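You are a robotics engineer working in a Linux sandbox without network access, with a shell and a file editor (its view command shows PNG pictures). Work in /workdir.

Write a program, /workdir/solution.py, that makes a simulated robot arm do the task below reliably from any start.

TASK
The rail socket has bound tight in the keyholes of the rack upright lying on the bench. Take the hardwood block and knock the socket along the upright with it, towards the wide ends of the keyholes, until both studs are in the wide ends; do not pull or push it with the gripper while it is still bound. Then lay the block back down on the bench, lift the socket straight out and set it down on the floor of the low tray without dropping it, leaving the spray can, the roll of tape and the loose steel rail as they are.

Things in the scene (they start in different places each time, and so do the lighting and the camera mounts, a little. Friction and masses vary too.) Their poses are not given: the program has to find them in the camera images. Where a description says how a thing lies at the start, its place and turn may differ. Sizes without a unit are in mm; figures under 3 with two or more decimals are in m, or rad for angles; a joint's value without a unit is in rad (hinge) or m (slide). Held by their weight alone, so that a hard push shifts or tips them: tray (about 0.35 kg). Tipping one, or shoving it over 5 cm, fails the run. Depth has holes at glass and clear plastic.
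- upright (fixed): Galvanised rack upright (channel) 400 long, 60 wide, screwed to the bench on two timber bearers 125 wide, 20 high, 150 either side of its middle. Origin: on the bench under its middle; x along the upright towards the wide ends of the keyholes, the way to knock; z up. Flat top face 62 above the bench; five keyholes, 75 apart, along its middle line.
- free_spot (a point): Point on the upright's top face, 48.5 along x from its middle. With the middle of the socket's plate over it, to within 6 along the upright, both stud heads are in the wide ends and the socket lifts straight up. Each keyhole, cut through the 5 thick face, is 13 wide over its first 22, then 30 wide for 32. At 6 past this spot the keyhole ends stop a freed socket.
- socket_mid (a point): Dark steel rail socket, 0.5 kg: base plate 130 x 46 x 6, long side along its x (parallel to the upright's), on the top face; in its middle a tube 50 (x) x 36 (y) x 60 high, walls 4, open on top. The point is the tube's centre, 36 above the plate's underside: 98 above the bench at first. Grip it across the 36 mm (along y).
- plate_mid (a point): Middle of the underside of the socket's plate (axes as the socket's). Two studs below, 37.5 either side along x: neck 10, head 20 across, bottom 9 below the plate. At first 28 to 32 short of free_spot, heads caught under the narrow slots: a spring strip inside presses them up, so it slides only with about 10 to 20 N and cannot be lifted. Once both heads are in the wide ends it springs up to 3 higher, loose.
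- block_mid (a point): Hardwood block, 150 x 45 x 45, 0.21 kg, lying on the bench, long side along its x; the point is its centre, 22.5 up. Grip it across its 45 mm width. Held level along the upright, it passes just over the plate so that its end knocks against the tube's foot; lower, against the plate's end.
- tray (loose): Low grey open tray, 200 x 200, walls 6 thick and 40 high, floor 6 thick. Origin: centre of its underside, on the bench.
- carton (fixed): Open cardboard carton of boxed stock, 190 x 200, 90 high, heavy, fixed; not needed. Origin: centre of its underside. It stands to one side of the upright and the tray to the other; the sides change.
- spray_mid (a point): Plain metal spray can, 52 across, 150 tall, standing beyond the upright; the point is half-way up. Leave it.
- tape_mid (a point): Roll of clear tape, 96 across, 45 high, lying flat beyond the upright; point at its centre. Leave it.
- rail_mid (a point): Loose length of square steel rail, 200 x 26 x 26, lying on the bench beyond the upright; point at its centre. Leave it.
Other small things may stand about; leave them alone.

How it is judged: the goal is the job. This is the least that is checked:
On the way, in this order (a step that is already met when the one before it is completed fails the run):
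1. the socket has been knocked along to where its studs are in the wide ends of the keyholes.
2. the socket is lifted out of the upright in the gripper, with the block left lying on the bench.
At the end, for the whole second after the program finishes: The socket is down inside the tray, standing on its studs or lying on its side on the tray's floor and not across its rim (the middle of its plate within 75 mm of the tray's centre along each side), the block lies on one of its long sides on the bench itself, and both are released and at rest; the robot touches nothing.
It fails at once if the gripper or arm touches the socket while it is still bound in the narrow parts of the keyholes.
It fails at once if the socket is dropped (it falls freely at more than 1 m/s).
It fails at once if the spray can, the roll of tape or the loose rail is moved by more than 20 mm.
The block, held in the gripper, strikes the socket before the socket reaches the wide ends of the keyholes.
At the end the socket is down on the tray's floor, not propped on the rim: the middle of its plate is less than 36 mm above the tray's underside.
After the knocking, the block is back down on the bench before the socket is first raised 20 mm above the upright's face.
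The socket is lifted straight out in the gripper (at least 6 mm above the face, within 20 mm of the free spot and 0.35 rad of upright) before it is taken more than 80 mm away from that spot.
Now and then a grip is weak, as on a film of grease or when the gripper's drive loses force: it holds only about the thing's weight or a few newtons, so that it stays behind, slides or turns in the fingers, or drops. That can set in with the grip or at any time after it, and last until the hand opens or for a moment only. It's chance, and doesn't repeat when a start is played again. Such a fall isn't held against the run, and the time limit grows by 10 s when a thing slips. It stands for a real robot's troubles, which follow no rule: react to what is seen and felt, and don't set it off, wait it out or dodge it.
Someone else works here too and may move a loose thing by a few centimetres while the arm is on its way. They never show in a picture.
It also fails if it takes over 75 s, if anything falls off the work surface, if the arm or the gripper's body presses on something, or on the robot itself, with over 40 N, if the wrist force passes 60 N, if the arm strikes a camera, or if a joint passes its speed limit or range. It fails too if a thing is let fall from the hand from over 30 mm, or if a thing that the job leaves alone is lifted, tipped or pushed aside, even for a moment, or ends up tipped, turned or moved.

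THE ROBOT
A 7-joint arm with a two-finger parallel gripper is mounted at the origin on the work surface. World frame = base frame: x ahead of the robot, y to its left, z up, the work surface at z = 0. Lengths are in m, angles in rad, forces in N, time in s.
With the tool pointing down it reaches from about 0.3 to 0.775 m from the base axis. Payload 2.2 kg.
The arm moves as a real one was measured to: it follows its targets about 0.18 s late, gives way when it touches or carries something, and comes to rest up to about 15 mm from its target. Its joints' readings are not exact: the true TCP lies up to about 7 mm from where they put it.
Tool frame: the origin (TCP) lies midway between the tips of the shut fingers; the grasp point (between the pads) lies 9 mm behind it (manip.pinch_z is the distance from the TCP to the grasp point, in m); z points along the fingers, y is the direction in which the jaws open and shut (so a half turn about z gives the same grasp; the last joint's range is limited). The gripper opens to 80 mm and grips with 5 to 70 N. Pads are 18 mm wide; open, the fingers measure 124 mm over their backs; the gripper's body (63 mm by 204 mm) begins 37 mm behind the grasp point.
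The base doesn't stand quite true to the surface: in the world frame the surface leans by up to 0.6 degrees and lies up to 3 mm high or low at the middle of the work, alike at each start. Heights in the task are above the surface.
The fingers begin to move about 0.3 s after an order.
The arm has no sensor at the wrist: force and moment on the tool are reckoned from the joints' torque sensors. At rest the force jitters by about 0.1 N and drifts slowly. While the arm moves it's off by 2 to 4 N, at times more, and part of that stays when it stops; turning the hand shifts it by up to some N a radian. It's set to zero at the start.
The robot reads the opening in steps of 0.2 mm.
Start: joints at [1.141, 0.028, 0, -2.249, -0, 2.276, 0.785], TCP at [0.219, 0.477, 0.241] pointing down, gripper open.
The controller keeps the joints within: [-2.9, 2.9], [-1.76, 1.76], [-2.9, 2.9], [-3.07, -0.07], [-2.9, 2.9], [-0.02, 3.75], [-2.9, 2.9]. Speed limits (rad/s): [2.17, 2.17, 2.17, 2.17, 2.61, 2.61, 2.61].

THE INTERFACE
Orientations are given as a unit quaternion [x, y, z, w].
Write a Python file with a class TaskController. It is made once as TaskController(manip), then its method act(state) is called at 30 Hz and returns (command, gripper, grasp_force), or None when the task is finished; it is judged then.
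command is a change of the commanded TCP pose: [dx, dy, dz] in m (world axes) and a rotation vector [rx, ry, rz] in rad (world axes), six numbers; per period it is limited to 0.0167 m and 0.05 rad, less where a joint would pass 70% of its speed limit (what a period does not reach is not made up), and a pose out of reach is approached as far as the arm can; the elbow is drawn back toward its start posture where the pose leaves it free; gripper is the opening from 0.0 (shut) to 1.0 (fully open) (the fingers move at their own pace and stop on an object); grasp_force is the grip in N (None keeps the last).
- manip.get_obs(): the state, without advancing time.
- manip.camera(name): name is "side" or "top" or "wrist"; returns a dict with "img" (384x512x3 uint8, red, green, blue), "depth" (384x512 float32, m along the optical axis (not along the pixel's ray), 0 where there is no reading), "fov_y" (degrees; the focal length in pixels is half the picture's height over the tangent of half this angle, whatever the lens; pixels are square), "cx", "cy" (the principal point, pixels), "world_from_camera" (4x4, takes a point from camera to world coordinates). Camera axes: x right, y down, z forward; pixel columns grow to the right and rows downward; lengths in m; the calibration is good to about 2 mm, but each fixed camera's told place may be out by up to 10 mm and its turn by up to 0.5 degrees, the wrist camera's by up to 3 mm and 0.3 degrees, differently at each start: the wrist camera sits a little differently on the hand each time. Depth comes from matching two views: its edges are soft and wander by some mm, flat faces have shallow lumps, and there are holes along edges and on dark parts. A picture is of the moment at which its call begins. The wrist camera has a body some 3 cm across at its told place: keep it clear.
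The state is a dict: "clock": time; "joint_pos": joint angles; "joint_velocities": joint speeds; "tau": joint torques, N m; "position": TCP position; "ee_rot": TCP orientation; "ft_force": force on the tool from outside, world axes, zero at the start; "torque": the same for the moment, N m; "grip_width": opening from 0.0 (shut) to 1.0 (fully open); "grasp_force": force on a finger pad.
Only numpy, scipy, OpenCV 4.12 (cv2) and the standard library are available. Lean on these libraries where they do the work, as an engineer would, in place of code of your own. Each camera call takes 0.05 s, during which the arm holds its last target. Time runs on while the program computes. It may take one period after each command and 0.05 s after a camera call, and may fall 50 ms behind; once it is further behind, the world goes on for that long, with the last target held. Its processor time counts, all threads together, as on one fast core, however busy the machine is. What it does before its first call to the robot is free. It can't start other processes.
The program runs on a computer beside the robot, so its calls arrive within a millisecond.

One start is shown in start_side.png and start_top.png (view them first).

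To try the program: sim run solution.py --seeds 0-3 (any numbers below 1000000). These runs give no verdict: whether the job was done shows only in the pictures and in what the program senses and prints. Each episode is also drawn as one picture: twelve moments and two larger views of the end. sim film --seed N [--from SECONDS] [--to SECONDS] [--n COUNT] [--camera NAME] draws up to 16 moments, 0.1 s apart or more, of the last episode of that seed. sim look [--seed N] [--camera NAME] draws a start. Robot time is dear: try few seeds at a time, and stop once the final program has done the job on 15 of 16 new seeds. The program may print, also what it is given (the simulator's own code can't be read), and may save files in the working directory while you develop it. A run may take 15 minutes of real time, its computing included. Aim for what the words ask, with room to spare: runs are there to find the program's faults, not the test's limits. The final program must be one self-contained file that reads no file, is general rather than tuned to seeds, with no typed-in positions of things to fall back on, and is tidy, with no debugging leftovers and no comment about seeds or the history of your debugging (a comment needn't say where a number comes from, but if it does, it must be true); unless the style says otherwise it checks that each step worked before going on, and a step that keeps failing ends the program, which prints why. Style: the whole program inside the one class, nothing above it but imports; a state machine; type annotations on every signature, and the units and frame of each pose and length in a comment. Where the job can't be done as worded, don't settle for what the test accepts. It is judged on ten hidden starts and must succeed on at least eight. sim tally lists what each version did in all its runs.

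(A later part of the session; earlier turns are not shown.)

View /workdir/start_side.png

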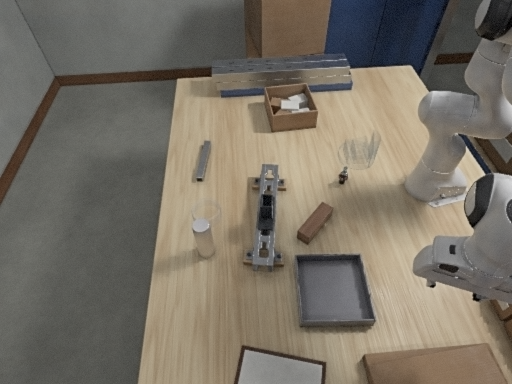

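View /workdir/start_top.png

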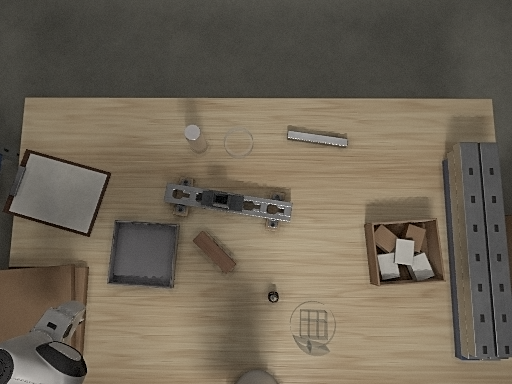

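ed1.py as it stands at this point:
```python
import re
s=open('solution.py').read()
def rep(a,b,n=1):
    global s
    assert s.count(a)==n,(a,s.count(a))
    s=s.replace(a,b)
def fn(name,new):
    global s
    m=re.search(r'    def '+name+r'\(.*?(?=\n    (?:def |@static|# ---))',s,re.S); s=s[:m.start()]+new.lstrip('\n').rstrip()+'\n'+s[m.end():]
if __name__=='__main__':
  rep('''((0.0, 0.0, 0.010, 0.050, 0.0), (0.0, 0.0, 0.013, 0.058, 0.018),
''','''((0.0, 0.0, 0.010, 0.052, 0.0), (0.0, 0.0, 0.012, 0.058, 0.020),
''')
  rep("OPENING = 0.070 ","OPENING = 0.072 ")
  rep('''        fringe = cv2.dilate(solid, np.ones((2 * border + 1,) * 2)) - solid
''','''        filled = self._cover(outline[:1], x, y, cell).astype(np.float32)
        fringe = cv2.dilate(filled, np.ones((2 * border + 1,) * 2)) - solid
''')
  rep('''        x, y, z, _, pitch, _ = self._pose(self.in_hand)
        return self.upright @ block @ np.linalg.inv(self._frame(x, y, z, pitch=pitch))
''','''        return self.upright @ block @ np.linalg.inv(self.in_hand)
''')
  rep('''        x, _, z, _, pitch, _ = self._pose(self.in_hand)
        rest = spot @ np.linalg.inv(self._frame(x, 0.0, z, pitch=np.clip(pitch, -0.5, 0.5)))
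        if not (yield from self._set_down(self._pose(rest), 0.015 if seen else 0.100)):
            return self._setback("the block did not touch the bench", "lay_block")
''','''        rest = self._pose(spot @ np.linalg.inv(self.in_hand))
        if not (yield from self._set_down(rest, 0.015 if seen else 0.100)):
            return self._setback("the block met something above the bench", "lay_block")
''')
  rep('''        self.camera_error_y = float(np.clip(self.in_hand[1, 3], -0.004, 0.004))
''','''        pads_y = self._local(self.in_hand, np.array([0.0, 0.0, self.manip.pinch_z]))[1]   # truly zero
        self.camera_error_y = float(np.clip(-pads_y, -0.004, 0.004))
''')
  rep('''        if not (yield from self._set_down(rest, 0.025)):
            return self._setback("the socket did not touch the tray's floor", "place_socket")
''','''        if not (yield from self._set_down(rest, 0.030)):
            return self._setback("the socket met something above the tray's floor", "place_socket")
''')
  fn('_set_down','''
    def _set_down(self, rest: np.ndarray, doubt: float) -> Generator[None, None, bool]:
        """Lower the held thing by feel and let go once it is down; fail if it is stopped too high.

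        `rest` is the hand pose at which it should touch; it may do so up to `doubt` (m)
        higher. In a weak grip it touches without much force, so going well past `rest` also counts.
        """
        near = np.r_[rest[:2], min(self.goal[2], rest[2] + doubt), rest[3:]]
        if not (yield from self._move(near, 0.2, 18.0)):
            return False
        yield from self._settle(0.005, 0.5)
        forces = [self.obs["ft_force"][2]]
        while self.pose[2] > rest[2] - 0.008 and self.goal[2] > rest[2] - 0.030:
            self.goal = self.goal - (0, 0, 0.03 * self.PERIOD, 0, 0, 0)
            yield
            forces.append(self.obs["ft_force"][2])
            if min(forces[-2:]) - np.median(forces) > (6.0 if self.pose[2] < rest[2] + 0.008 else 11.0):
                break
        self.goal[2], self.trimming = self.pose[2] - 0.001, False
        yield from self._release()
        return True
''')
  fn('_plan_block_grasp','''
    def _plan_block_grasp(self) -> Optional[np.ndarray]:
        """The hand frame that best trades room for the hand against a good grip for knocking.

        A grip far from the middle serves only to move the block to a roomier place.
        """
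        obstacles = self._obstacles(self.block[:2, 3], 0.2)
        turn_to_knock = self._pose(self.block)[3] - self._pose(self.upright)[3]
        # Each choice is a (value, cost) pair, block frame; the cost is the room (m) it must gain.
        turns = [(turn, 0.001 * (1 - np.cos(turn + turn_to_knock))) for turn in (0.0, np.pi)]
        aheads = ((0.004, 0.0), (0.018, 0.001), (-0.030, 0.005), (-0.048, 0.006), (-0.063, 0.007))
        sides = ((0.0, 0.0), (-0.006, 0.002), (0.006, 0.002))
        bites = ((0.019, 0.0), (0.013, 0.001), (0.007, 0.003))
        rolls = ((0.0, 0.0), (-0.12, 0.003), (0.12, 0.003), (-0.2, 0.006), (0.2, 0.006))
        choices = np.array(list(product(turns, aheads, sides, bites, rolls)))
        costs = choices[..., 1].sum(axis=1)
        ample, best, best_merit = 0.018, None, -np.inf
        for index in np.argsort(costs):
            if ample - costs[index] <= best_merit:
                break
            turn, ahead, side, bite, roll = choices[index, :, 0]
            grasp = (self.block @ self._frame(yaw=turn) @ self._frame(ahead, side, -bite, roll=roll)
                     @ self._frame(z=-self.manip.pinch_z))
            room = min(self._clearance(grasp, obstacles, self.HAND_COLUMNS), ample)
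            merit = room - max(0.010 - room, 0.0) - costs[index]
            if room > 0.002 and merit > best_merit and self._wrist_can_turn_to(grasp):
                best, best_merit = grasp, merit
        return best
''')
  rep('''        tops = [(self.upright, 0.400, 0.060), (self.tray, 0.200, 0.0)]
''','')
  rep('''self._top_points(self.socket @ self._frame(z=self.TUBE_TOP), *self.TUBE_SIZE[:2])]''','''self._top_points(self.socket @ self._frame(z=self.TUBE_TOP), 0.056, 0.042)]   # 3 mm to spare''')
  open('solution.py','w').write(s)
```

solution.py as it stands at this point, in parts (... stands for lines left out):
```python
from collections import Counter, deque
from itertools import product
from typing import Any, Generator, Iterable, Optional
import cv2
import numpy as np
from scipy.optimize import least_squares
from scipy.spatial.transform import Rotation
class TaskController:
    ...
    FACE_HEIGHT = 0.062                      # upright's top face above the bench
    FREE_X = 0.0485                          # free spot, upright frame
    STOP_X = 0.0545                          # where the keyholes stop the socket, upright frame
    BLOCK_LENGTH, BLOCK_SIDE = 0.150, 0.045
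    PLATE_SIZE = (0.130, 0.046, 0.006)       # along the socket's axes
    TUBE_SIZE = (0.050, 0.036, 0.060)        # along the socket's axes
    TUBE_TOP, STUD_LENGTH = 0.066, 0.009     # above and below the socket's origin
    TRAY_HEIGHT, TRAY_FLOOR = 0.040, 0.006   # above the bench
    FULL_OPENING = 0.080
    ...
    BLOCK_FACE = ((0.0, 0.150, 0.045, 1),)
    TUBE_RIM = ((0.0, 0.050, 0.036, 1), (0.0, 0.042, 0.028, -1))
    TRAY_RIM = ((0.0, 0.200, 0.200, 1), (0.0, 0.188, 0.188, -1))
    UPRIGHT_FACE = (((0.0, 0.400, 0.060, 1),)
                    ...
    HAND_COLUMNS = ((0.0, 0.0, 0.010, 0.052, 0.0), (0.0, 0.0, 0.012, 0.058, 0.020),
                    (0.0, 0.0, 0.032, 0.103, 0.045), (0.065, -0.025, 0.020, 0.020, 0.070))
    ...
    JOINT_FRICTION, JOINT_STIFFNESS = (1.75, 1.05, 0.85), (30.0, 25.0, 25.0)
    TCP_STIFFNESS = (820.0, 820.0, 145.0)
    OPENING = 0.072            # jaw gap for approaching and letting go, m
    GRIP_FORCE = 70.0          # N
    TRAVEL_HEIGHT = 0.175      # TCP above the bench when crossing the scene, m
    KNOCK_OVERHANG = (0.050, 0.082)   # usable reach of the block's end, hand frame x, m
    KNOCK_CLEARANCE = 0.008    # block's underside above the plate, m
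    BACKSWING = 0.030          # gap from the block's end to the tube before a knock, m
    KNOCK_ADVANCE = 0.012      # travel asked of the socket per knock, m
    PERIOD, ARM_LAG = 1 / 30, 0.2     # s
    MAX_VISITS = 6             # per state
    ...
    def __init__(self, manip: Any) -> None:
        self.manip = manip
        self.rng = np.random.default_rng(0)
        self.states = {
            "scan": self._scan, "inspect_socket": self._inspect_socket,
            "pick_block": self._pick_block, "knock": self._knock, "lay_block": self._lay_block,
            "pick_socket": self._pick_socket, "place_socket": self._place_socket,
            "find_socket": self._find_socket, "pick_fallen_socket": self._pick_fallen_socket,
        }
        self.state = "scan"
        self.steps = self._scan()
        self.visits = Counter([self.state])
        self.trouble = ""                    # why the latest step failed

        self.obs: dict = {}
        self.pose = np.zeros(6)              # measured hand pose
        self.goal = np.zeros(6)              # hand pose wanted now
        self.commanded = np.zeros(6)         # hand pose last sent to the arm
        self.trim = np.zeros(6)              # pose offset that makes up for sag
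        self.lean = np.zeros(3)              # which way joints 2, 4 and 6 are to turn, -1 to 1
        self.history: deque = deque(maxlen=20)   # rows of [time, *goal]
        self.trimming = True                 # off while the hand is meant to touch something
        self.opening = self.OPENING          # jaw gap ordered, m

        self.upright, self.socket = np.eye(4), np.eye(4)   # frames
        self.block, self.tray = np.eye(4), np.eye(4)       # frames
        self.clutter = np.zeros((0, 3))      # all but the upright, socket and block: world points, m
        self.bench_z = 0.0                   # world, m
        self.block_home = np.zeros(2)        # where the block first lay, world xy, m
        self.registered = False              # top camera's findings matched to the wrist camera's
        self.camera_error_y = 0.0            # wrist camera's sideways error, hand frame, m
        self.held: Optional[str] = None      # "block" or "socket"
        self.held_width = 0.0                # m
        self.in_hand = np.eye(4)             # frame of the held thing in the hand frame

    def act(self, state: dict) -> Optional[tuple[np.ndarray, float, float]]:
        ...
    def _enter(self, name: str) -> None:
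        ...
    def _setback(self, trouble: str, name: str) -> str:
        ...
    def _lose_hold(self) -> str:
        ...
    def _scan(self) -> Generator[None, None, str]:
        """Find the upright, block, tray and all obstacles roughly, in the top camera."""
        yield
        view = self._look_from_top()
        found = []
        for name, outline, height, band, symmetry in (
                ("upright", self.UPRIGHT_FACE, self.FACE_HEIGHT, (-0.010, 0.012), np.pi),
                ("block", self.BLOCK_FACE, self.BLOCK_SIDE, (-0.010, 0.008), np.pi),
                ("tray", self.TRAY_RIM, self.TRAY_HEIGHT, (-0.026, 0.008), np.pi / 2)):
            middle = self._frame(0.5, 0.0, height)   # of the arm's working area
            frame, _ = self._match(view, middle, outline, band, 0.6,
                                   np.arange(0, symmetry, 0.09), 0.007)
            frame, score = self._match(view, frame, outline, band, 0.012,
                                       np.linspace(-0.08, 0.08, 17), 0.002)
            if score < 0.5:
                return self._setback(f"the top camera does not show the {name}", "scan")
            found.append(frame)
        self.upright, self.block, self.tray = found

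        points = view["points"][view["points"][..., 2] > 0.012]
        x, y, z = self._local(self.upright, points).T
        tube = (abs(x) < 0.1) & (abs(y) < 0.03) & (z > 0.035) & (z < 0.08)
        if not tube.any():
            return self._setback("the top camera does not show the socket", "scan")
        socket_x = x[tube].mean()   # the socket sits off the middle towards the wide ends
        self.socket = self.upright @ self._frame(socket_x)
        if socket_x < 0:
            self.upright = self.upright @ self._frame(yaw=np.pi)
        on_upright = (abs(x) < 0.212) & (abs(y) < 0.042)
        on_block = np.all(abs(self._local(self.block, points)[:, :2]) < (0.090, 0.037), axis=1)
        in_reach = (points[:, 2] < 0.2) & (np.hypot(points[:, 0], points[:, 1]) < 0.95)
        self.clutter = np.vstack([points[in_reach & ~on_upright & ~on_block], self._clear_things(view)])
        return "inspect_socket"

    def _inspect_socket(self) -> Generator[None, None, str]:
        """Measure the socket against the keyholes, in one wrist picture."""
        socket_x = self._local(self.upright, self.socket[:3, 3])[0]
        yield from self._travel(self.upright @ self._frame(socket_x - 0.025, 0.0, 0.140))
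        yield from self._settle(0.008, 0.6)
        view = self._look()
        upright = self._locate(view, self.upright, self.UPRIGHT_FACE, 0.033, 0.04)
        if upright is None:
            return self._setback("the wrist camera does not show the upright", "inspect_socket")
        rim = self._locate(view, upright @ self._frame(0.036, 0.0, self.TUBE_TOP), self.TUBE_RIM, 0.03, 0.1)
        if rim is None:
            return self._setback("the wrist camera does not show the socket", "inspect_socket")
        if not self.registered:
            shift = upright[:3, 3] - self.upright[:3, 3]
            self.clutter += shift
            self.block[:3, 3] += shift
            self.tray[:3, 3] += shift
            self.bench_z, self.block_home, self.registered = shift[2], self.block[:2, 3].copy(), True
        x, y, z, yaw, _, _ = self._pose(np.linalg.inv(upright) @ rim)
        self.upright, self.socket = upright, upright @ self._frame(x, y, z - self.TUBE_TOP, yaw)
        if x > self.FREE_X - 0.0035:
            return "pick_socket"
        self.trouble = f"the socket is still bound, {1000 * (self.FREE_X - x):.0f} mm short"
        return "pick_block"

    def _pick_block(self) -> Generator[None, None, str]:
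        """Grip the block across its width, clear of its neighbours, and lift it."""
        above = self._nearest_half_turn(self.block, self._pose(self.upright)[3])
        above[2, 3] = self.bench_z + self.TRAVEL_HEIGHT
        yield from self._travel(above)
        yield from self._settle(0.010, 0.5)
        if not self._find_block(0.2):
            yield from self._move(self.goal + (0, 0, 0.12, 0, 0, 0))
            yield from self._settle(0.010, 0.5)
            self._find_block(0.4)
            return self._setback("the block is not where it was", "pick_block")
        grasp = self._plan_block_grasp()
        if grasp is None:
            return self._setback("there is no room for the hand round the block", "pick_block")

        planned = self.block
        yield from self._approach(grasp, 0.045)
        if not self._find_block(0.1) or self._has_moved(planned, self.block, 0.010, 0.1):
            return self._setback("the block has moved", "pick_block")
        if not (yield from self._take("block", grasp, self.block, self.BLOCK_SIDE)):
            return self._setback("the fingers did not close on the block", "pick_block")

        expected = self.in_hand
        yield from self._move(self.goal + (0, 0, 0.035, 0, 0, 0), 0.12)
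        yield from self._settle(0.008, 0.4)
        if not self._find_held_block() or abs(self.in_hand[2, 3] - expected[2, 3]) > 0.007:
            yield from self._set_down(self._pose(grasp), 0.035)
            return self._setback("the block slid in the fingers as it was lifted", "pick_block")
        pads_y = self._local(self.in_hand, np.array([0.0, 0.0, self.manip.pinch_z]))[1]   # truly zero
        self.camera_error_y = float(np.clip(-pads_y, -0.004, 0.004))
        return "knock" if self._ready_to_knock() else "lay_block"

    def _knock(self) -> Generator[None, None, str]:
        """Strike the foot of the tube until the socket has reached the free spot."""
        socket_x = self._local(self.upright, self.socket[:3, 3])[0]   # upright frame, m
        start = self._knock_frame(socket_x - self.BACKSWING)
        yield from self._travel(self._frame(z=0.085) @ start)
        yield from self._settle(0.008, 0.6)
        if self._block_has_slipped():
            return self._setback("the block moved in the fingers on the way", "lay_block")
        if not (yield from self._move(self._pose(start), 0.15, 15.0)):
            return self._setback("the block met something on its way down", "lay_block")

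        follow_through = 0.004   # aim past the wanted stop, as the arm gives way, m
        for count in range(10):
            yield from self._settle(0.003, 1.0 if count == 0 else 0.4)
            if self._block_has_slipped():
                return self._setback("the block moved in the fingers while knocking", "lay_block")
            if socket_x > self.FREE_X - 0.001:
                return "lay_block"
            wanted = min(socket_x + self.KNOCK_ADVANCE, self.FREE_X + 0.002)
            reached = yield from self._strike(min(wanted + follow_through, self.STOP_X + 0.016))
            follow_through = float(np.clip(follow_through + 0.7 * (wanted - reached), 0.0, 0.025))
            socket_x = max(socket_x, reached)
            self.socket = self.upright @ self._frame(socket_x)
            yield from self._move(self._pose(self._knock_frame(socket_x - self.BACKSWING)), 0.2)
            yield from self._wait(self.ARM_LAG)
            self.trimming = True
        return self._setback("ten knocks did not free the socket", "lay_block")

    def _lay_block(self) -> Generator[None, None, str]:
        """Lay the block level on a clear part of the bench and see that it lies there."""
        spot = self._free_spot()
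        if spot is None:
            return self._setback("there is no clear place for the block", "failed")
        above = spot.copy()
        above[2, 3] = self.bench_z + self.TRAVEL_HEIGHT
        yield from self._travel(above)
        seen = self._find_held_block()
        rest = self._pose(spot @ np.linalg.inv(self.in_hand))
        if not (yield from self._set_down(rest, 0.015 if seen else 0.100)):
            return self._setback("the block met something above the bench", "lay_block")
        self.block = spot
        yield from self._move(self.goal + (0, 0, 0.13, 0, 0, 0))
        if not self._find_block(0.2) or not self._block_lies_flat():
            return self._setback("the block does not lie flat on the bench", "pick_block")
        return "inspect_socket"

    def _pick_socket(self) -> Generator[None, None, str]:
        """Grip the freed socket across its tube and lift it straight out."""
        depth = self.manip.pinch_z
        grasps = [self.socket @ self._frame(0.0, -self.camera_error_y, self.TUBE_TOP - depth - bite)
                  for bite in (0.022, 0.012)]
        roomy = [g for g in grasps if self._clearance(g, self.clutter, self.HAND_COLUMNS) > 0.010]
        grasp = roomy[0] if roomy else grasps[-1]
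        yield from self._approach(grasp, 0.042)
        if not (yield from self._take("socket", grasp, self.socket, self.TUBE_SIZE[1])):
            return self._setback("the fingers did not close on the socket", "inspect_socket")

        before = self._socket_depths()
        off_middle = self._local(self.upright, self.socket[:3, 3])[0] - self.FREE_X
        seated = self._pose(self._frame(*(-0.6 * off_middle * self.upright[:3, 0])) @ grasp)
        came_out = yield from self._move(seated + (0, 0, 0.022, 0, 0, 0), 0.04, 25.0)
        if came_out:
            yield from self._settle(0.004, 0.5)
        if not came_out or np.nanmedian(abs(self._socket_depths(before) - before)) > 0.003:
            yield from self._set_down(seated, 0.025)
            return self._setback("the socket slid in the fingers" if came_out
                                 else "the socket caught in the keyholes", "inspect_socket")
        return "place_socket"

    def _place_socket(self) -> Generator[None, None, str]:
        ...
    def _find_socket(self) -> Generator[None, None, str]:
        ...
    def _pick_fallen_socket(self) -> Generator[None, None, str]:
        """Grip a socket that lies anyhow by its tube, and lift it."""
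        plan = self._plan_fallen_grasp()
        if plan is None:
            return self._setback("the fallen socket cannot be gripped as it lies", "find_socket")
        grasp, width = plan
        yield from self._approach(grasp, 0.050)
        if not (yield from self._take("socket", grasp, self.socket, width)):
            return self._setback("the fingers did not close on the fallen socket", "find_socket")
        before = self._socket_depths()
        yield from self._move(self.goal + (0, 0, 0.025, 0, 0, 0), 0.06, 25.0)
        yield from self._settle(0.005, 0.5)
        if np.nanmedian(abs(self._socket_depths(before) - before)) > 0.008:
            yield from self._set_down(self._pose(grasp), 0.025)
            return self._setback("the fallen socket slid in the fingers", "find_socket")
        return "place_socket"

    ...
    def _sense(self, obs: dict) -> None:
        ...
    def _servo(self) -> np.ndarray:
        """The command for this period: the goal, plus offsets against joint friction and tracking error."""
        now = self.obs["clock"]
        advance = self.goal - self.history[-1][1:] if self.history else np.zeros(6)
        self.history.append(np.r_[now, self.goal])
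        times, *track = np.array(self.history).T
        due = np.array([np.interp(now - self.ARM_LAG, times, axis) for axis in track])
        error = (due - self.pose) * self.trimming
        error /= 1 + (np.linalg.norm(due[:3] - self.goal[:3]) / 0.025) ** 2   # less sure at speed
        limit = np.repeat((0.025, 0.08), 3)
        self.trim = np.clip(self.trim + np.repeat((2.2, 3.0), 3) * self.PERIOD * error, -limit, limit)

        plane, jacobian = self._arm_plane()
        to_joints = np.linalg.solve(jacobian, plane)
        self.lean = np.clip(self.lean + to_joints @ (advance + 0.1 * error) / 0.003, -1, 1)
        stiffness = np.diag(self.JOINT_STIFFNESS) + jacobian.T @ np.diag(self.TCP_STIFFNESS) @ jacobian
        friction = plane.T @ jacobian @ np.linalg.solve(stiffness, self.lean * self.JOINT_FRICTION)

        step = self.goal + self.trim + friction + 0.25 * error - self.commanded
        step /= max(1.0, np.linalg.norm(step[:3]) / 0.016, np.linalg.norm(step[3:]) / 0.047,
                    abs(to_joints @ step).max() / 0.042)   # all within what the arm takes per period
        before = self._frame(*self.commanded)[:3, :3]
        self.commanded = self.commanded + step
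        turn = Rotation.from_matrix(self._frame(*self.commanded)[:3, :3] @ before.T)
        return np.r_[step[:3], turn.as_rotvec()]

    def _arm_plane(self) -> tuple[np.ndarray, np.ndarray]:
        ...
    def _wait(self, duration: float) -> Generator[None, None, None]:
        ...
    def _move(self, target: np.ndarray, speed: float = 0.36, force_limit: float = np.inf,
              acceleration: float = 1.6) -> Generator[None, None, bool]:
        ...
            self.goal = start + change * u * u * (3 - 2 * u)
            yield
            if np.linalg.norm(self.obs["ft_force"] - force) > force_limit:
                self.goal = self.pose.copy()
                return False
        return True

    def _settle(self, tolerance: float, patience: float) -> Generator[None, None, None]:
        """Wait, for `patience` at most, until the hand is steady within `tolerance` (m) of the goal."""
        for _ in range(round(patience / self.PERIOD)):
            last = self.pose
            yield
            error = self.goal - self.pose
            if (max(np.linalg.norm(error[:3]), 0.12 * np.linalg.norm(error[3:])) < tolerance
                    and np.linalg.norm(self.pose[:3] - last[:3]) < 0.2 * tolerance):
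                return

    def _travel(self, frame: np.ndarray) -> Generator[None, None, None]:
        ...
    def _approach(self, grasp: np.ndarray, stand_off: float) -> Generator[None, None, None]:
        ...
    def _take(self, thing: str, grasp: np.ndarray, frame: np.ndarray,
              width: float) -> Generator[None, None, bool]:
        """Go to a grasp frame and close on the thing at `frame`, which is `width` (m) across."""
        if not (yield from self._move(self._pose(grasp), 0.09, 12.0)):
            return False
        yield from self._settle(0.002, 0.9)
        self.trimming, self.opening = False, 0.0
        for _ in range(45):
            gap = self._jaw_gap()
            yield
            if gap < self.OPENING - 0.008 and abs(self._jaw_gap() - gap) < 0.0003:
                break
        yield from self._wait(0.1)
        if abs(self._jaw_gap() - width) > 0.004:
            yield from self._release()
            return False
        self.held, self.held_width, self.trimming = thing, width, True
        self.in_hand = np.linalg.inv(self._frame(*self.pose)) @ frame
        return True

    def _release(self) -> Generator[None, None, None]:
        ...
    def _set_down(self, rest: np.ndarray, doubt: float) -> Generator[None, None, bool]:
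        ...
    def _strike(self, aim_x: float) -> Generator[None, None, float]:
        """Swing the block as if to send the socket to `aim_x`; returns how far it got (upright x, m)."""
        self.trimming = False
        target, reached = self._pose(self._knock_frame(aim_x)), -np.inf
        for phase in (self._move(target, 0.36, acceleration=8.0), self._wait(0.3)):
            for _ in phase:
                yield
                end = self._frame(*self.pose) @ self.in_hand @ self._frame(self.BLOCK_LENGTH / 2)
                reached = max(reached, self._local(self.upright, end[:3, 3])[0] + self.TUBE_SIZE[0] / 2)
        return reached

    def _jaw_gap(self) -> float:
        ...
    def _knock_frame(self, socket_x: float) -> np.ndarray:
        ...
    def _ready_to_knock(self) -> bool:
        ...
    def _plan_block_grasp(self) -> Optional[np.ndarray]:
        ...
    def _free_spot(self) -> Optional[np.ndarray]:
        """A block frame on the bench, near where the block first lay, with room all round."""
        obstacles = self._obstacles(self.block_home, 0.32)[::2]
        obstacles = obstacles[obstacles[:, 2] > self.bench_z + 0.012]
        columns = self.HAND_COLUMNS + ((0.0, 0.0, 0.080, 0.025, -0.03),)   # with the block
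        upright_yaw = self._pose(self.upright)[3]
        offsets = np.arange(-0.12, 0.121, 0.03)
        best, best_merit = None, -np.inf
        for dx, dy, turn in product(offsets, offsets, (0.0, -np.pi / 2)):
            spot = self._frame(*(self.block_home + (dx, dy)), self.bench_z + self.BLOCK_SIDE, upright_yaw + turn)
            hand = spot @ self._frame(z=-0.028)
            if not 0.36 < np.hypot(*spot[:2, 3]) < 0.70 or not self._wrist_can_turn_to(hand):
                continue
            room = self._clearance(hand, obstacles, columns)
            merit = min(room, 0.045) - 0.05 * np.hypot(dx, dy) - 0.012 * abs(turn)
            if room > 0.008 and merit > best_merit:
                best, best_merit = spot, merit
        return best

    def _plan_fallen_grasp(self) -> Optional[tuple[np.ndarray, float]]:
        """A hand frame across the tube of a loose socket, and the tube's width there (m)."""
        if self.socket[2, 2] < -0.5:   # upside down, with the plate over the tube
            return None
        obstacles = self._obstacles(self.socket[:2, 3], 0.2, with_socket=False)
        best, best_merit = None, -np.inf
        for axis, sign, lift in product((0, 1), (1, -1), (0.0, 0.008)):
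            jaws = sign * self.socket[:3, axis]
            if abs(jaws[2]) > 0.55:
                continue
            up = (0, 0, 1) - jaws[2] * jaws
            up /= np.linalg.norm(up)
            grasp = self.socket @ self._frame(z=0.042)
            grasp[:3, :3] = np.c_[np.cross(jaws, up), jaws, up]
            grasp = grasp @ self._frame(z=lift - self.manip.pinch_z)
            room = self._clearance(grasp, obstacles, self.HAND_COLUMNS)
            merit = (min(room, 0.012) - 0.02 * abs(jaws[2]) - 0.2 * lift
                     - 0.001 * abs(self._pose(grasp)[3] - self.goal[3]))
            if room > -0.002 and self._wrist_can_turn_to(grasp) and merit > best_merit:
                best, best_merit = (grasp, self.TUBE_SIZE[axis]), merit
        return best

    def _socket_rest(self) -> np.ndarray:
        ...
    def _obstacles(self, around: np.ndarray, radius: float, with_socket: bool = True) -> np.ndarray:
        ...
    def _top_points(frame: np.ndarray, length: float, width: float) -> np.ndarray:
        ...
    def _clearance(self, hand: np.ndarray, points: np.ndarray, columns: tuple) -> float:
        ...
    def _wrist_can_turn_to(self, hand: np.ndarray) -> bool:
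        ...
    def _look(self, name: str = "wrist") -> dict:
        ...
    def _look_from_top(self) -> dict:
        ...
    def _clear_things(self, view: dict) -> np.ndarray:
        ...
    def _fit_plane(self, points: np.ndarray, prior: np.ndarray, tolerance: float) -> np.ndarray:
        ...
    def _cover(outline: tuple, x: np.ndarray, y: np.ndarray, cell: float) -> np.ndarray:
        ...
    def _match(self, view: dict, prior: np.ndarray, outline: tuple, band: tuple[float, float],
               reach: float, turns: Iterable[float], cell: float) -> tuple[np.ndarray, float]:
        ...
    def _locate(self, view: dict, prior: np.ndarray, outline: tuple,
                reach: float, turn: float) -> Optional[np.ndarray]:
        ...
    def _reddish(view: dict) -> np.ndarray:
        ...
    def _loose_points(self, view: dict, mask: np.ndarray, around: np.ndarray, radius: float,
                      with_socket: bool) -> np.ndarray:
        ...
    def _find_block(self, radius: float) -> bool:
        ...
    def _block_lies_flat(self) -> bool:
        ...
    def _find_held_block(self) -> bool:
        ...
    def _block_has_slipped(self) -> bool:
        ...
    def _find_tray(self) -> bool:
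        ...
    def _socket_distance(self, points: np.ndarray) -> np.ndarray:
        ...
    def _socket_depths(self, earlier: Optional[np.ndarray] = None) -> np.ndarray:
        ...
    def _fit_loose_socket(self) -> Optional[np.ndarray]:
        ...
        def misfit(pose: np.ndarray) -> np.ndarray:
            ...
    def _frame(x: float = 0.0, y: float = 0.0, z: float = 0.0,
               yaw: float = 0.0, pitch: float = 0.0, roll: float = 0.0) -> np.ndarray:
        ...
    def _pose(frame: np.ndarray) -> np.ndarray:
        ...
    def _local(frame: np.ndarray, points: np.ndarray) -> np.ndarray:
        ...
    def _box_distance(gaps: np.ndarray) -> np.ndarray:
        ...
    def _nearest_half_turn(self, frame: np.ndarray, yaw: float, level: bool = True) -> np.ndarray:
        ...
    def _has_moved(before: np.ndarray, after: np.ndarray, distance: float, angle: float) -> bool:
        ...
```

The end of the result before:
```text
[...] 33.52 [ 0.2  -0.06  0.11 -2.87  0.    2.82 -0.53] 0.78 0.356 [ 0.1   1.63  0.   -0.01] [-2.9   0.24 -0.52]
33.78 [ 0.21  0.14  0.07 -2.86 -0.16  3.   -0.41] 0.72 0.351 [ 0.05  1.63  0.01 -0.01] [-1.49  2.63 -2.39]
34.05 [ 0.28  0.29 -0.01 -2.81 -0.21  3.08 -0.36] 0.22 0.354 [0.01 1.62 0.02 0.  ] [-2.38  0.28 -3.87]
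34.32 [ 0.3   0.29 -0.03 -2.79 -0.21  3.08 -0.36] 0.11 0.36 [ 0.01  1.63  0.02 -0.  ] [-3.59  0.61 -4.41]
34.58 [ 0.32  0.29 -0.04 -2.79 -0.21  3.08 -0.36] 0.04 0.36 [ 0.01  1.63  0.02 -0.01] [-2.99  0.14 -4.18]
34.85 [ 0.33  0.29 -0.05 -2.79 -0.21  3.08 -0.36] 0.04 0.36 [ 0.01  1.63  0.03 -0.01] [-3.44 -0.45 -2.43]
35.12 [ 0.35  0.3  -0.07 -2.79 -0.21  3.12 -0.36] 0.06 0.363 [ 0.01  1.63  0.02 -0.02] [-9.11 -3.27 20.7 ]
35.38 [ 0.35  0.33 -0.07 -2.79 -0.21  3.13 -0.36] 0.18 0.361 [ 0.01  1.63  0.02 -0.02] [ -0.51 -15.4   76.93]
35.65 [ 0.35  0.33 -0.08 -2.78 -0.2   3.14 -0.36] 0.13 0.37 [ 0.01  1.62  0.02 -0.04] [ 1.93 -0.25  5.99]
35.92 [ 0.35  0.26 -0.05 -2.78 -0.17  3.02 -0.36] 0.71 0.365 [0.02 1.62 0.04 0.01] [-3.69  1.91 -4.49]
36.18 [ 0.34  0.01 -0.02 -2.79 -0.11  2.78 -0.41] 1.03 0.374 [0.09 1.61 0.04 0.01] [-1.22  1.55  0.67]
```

```bash
cd /workdir; cat > ed3.py <<'E'
import ed1
from ed1 import rep,fn
rep("limit = np.repeat((0.025, 0.08), 3)","limit = np.repeat((0.08, 0.2), 3)")
rep('''        self.camera_error_y = 0.0 ''','''        self.struck = False                  # whether the socket was struck since it was last seen
        self.camera_error_y = 0.0 ''')
rep('''        if x > self.FREE_X - 0.0035:
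''','''        self.struck = False
        if x > self.FREE_X - 0.0035:
''')
rep('''        self.trimming = False
        target, reached''','''        self.trimming, self.struck = False, True
        target, reached''')
rep('''            return self._setback("the block does not lie flat on the bench", "pick_block")
        return "inspect_socket"
''','''            return self._setback("the block does not lie flat on the bench", "pick_block")
        return "inspect_socket" if self.struck else "pick_block"
''')
rep('''        rest = self._pose(spot @ np.linalg.inv(self.in_hand))
''','''        x, y, z, _, pitch, _ = self._pose(self.in_hand)
        pitch -= np.clip(pitch, -0.06, 0.06)   # a slight tilt comes right on touching down
        rest = self._pose(spot @ np.linalg.inv(self._frame(x, y, z, pitch=pitch)))
''')
rep('''        above = spot.copy()
''','''        above = spot @ self._frame(-self.in_hand[0, 3])
''')
rep('''        columns = self.HAND_COLUMNS + ((0.0, 0.0, 0.080, 0.025, -0.03),)   # with the block
''','''        # The block, and the hand both as it holds it now and for a new grip at its middle.
        columns = ((0.0, 0.0, 0.080, 0.025, -0.03),) + self.HAND_COLUMNS + tuple(
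            (x - self.in_hand[0, 3], *others) for x, *others in self.HAND_COLUMNS)
''')
rep("offsets = np.arange(-0.12, 0.121, 0.03)","offsets = np.arange(-0.15, 0.151, 0.03)")
rep("self._obstacles(self.block_home, 0.32)[::2]","self._obstacles(self.block_home, 0.36)")
rep('''        obstacles = obstacles[obstacles[:, 2] > self.bench_z + 0.012]
''','')
rep('''            if not 0.36 < np.hypot(*spot[:2, 3]) < 0.70 or not self._wrist_can_turn_to(hand):
                continue
            room = self._clearance(hand, obstacles, columns)
            merit = min(room, 0.045) - 0.05 * np.hypot(dx, dy) - 0.012 * abs(turn)
''','''            reach = np.hypot(*spot[:2, 3])
            cost = 0.05 * np.hypot(dx, dy) + 0.008 * abs(turn) + 0.3 * max(0.42 - reach, 0.0)
            if (ample - cost <= best_merit or not 0.35 < reach < 0.70
                    or self._local(self.upright, spot[:3, 3])[1] * base_side < 0):
                continue
            room = self._clearance(hand, obstacles, columns)
            merit = min(room, ample) - cost
''')
rep('''        best, best_merit = None, -np.inf
        for dx, dy, turn''','''        base_side = self._local(self.upright, np.zeros(3))[1]
        ample, best, best_merit = 0.040, None, -np.inf
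        for dx, dy, turn''')
rep("if room > 0.008 and merit > best_merit:","if room > 0.008 and merit > best_merit and self._wrist_can_turn_to(hand):")
rep('''        self.clutter = np.vstack([points[in_reach & ~on_upright & ~on_block], self._clear_things(view)])
''','''        points = np.vstack([points[in_reach & ~on_upright & ~on_block], self._clear_things(view)])
        points = points[np.argsort(-points[:, 2])]   # keep the highest in each 6 mm square
        self.clutter = points[np.unique(np.round(points[:, :2] / 0.006) @ (1000, 1), return_index=True)[1]]
''')
rep('''    def _settle(self, tolerance: float, patience: float) -> Generator[None, None, None]:
        """Wait, for `patience` at most, until the hand is steady within `tolerance` (m) of the goal."""
''','''    def _settle(self, tolerance: float, patience: float) -> Generator[None, None, bool]:
        """Wait until the hand is steady within `tolerance` (m) of the goal.

        After `patience` it makes do with twice the tolerance, and fails a second later.
        """
''')
rep('''        for _ in range(round(patience / self.PERIOD)):
            last = self.pose
            yield
            error = self.goal - self.pose
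            if (max(np.linalg.norm(error[:3]), 0.12 * np.linalg.norm(error[3:])) < tolerance
                    and np.linalg.norm(self.pose[:3] - last[:3]) < 0.2 * tolerance):
                return
''','''        for waited in np.arange(0.0, patience + 1.0, self.PERIOD):
            last = self.pose
            yield
            error = self.goal - self.pose
            allowed = tolerance if waited < patience else 2 * tolerance
            if (max(np.linalg.norm(error[:3]), 0.12 * np.linalg.norm(error[3:])) < allowed
                    and np.linalg.norm(self.pose[:3] - last[:3]) < 0.15 * allowed):
                return True
        return False
''')
fn('_approach','''
    def _approach(self, grasp: np.ndarray, stand_off: float) -> Generator[None, None, bool]:
        """Line up high over a grasp frame, then come down to `stand_off` (m) from it."""
        near = self._pose(grasp @ self._frame(z=stand_off))
        yield from self._move(np.r_[near[:2], max(self.goal[2] - 0.03, near[2]), near[3:]], 0.2)
        speed = 0.2 if grasp[2, 2] > 0.998 else 0.1   # a tilted hand makes the wrist joints swing
        return (yield from self._move(near, speed, 20.0)) and (yield from self._settle(0.003, 0.8))
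''')
rep('''        if not (yield from self._move(self._pose(grasp), 0.09, 12.0)):
            return False
        yield from self._settle(0.002, 0.9)
''','''        if not ((yield from self._move(self._pose(grasp), 0.08, 12.0)) and (yield from self._settle(0.002, 0.7))):
            return False
''')
rep('''        yield from self._approach(grasp, 0.045)
''','''        if not (yield from self._approach(grasp, 0.045)):
            return self._setback("the hand did not get down to the block", "pick_block")
''')
rep('''        yield from self._approach(grasp, 0.042)
        if not (yield from self._take("socket", grasp, self.socket, self.TUBE_SIZE[1])):
''','''        if not ((yield from self._approach(grasp, 0.042))
                and (yield from self._take("socket", grasp, self.socket, self.TUBE_SIZE[1]))):
''')
rep('''        yield from self._approach(grasp, 0.050)
        if not (yield from self._take("socket", grasp, self.socket, width)):
''','''        if not ((yield from self._approach(grasp, 0.050))
                and (yield from self._take("socket", grasp, self.socket, width))):
''')
rep('''            yield from self._settle(0.003, 1.0 if count == 0 else 0.4)
''','''            if not (yield from self._settle(0.004 if count else 0.003, 0.5)):
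                return self._setback("the block could not be lined up with the socket", "lay_block")
''')
open('solution.py','w').write(ed1.s)
E
python3 ed3.py; OMP_NUM_THREADS=1 python3 off1.py | head -30;  sim run dev.py --seeds 2; python3 plot.py $(ls -td runs/* | head -1)
```

View /workdir/plot.png

```text
data/seed0.pkl inspect_socket [0.75, 0.83, 0.88] U [ 0.6  -0.    1.28] sx 0.0206 B [-0.039  0.161  0.34 ] T [ 0.528 -0.418  1.4  ] [0.1  0.   0.02]
     grasp [-0.004  0.    -0.028  3.142  0.     0.   ] room 0.0217  spot [0.434 0.069 1.28 ] 0.044 6595
data/seed1.pkl inspect_socket [0.74, 0.9, 0.88] U [0.696 0.074 1.84 ] sx 0.0186 B [-0.016  0.221  1.12 ] T [ 0.542  0.408 -0.02 ] [0.09 0.   0.01]
     grasp [-0.004  0.    -0.028  3.142  0.     0.   ] room 0.0887  spot [0.488 0.    1.84 ] 0.054 6836
data/seed10.pkl inspect_socket [0.73, 0.88, 0.86] U [ 0.563 -0.031  1.35 ] sx 0.0175 B [0.081 0.13  0.11 ] T [0.503 0.361 0.2  ] [0.09 0.01 0.02]
     grasp [ 0.004 -0.001 -0.016  0.     0.    -0.12 ] room 0.0176  spot [0.394 0.107 1.35 ] 0.052 6744
data/seed11.pkl inspect_socket [0.7, 0.85, 0.84] U [ 0.475 -0.073  1.29 ] sx 0.0183 B [ 0.137  0.117 -0.08 ] T [0.488 0.416 0.15 ] [0.09 0.04 0.03]
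     grasp [ 0.004  0.006 -0.016  0.     0.     0.   ] room 0.0122  spot [0.31  0.241 1.29 ] 0.054 6826
data/seed13.pkl inspect_socket [0.73, 0.89, 0.84] U [0.689 0.023 1.42 ] sx 0.0231 B [-0.023  0.247  0.45 ] T [ 0.526 -0.469 -0.04 ] [0.09 0.   0.02]
     grasp [-0.004  0.    -0.028  3.142  0.     0.   ] room 0.0512  spot [0.441 0.037 1.42 ] 0.069 6949
data/seed2.pkl inspect_socket [0.75, 0.91, 0.85] U [0.599 0.08  1.33 ] sx 0.0175 B [-0.082  0.132 -0.02 ] T [ 0.441 -0.382  0.08 ] [0.09 0.01 0.04]
     grasp [ 0.004 -0.001 -0.016  0.     0.    -0.12 ] room 0.0192  spot [0.421 0.062 1.33 ] 0.035 6581
data/seed20.pkl inspect_socket [0.72, 0.86, 0.85] U [ 0.544 -0.005  1.58 ] sx 0.0248 B [-0.015  0.101 -0.26 ] T [ 0.456 -0.385  0.15 ] [0.1  0.04 0.04]
     grasp [-0.018 -0.002 -0.016 -3.142  0.     0.2  ] room 0.0182  spot [ 0.383 -0.171  1.58 ] 0.028 6889
data/seed21.pkl inspect_socket [0.76, 0.89, 0.87] U [ 0.59  -0.099  1.32 ] sx 0.0177 B [ 0.225  0.087 -0.87 ] T [ 0.488 -0.435  0.09 ] [0.09 0.06 0.03]
     grasp [-0.063 -0.006 -0.016  0.     0.     0.   ] room 0.0158  spot [0.442 0.081 1.32 ] 0.045 6636
data/seed23.pkl inspect_socket [0.76, 0.88, 0.84] U [0.618 0.048 1.33 ] sx 0.0213 B [ 0.012  0.193 -0.82 ] T [ 0.546 -0.462  1.52 ] [0.09 0.01 0.03]
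     grasp [-0.03  -0.    -0.028  0.     0.     0.   ] room 0.0222  spot [0.404 0.076 1.33 ] 0.038 7088
data/seed28.pkl inspect_socket [0.71, 0.83, 0.87] U [0.563 0.127 1.3  ] sx 0.0233 B [-0.013  0.145  1.26 ] T [ 0.381 -0.383  1.51 ] [0.09 0.   0.02]
     grasp [-0.004  0.    -0.028  3.142  0.     0.   ] room 0.0177  spot [0.389 0.153 1.3  ] 0.041 6534
data/seed3.pkl inspect_socket [0.72, 0.89, 0.84] U [0.528 0.05  1.62 ] sx 0.0149 B [-0.221  0.112  0.94 ] T [0.539 0.468 0.22 ] [0.09 0.01 0.03]
     grasp [ 0.03  -0.    -0.028  3.142  0.     0.   ] room 0.0196  spot [ 0.367 -0.176  1.62 ] 0.039 6583
data/seed30.pkl inspect_socket [0.72, 0.89, 0.86] U [0.52  0.069 1.63 ] sx 0.0249 B [-0.014  0.101  0.24 ] T [ 0.511 -0.336  0.14 ] [0.09 0.09 0.04]
     grasp [ 0.063  0.004 -0.028  3.142  0.     0.2  ] room 0.0112  spot [0.33  0.169 1.63 ] 0.044 6597
data/seed4.pkl inspect_socket [0.74, 0.91, 0.87] U [0.572 0.048 1.31 ] sx 0.0226 B [-0.047  0.15   0.75 ] T [0.392 0.327 1.5  ] [0.09 0.   0.03]
     grasp [-0.004  0.    -0.028  3.142  0.     0.   ] room 0.0197  spot [0.386 0.102 1.31 ] 0.061 6397
data/seed5.pkl inspect_socket [0.76, 0.89, 0.86] U [0.683 0.013 1.44 ] sx 0.0136 B [0.045 0.252 1.4  ] T [ 0.353 -0.278  0.17 ] [0.09 0.   0.02]
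     grasp [-0.004  0.    -0.028  3.142  0.     0.   ] room 0.0633  spot [0.439 0.091 1.44 ] 0.086 6627
data/seed6.pkl inspect_socket [0.7, 0.85, 0.82] U [0.573 0.074 1.5  ] sx 0.0261 B [-0.039  0.132 -0.02 ] T [ 0.538 -0.315  0.14 ] [0.09 0.01 0.04]
     grasp [ 0.004 -0.002 -0.028  0.     0.    -0.2  ] room 0.0188  spot [0.409 0.105 1.5  ] 0.033 6727
seed 2: ran (35.98 s, 0.06 s of it while the program computed)
  peaks (forces smoothed over 0.04 s; joint_speed as a share of its limit): {'wrist_N': 9.86, 'joint_speed': 0.53}; upsets: ['block was moved 19 mm at 3.2 s']
  printed:
    /workdir/runs/15143_12871
    0.0 scan -> inspect_socket 
    2.6 inspect_socket -> pick_block socket [19, 0, 0, 0, 0, 0]
       grasp [4, -2, -22, 0, 0, -200] room 19
    9.1 pick_block -> knock in_hand [-1, -4, 20, 0, -8, 198] camy -1.6
       strike aim 35.0 reached 31.5
       strike aim 47.2 reached 44.8
       strike aim 53.2 reached 53.2
    15.8 knock -> lay_block in_hand [-1, -4, 20, 0, -9, 197] camy -1.6
       set down True [ 2.3  0.8  6.8 -0.9 -3.9 -9. ]
    20.6 lay_block -> inspect_socket block [416, 51, 49, 1322, 1, -7]
    22.1 inspect_socket -> pick_socket socket [51, 2, 3, 23, 0, 0]
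    27.0 pick_socket -> place_socket 
       set down True [  3.9  -4.2   9.8  15.2  14.1 -16.7]
    33.5 place_socket -> find_socket 
    34.6 find_socket -> done in tray [3, -1, -24, 1612, 15, 5]
    Done: the socket is in the tray.
seed 2 drawn, picture: /workdir/pics/film_20_2.png
1 run
```

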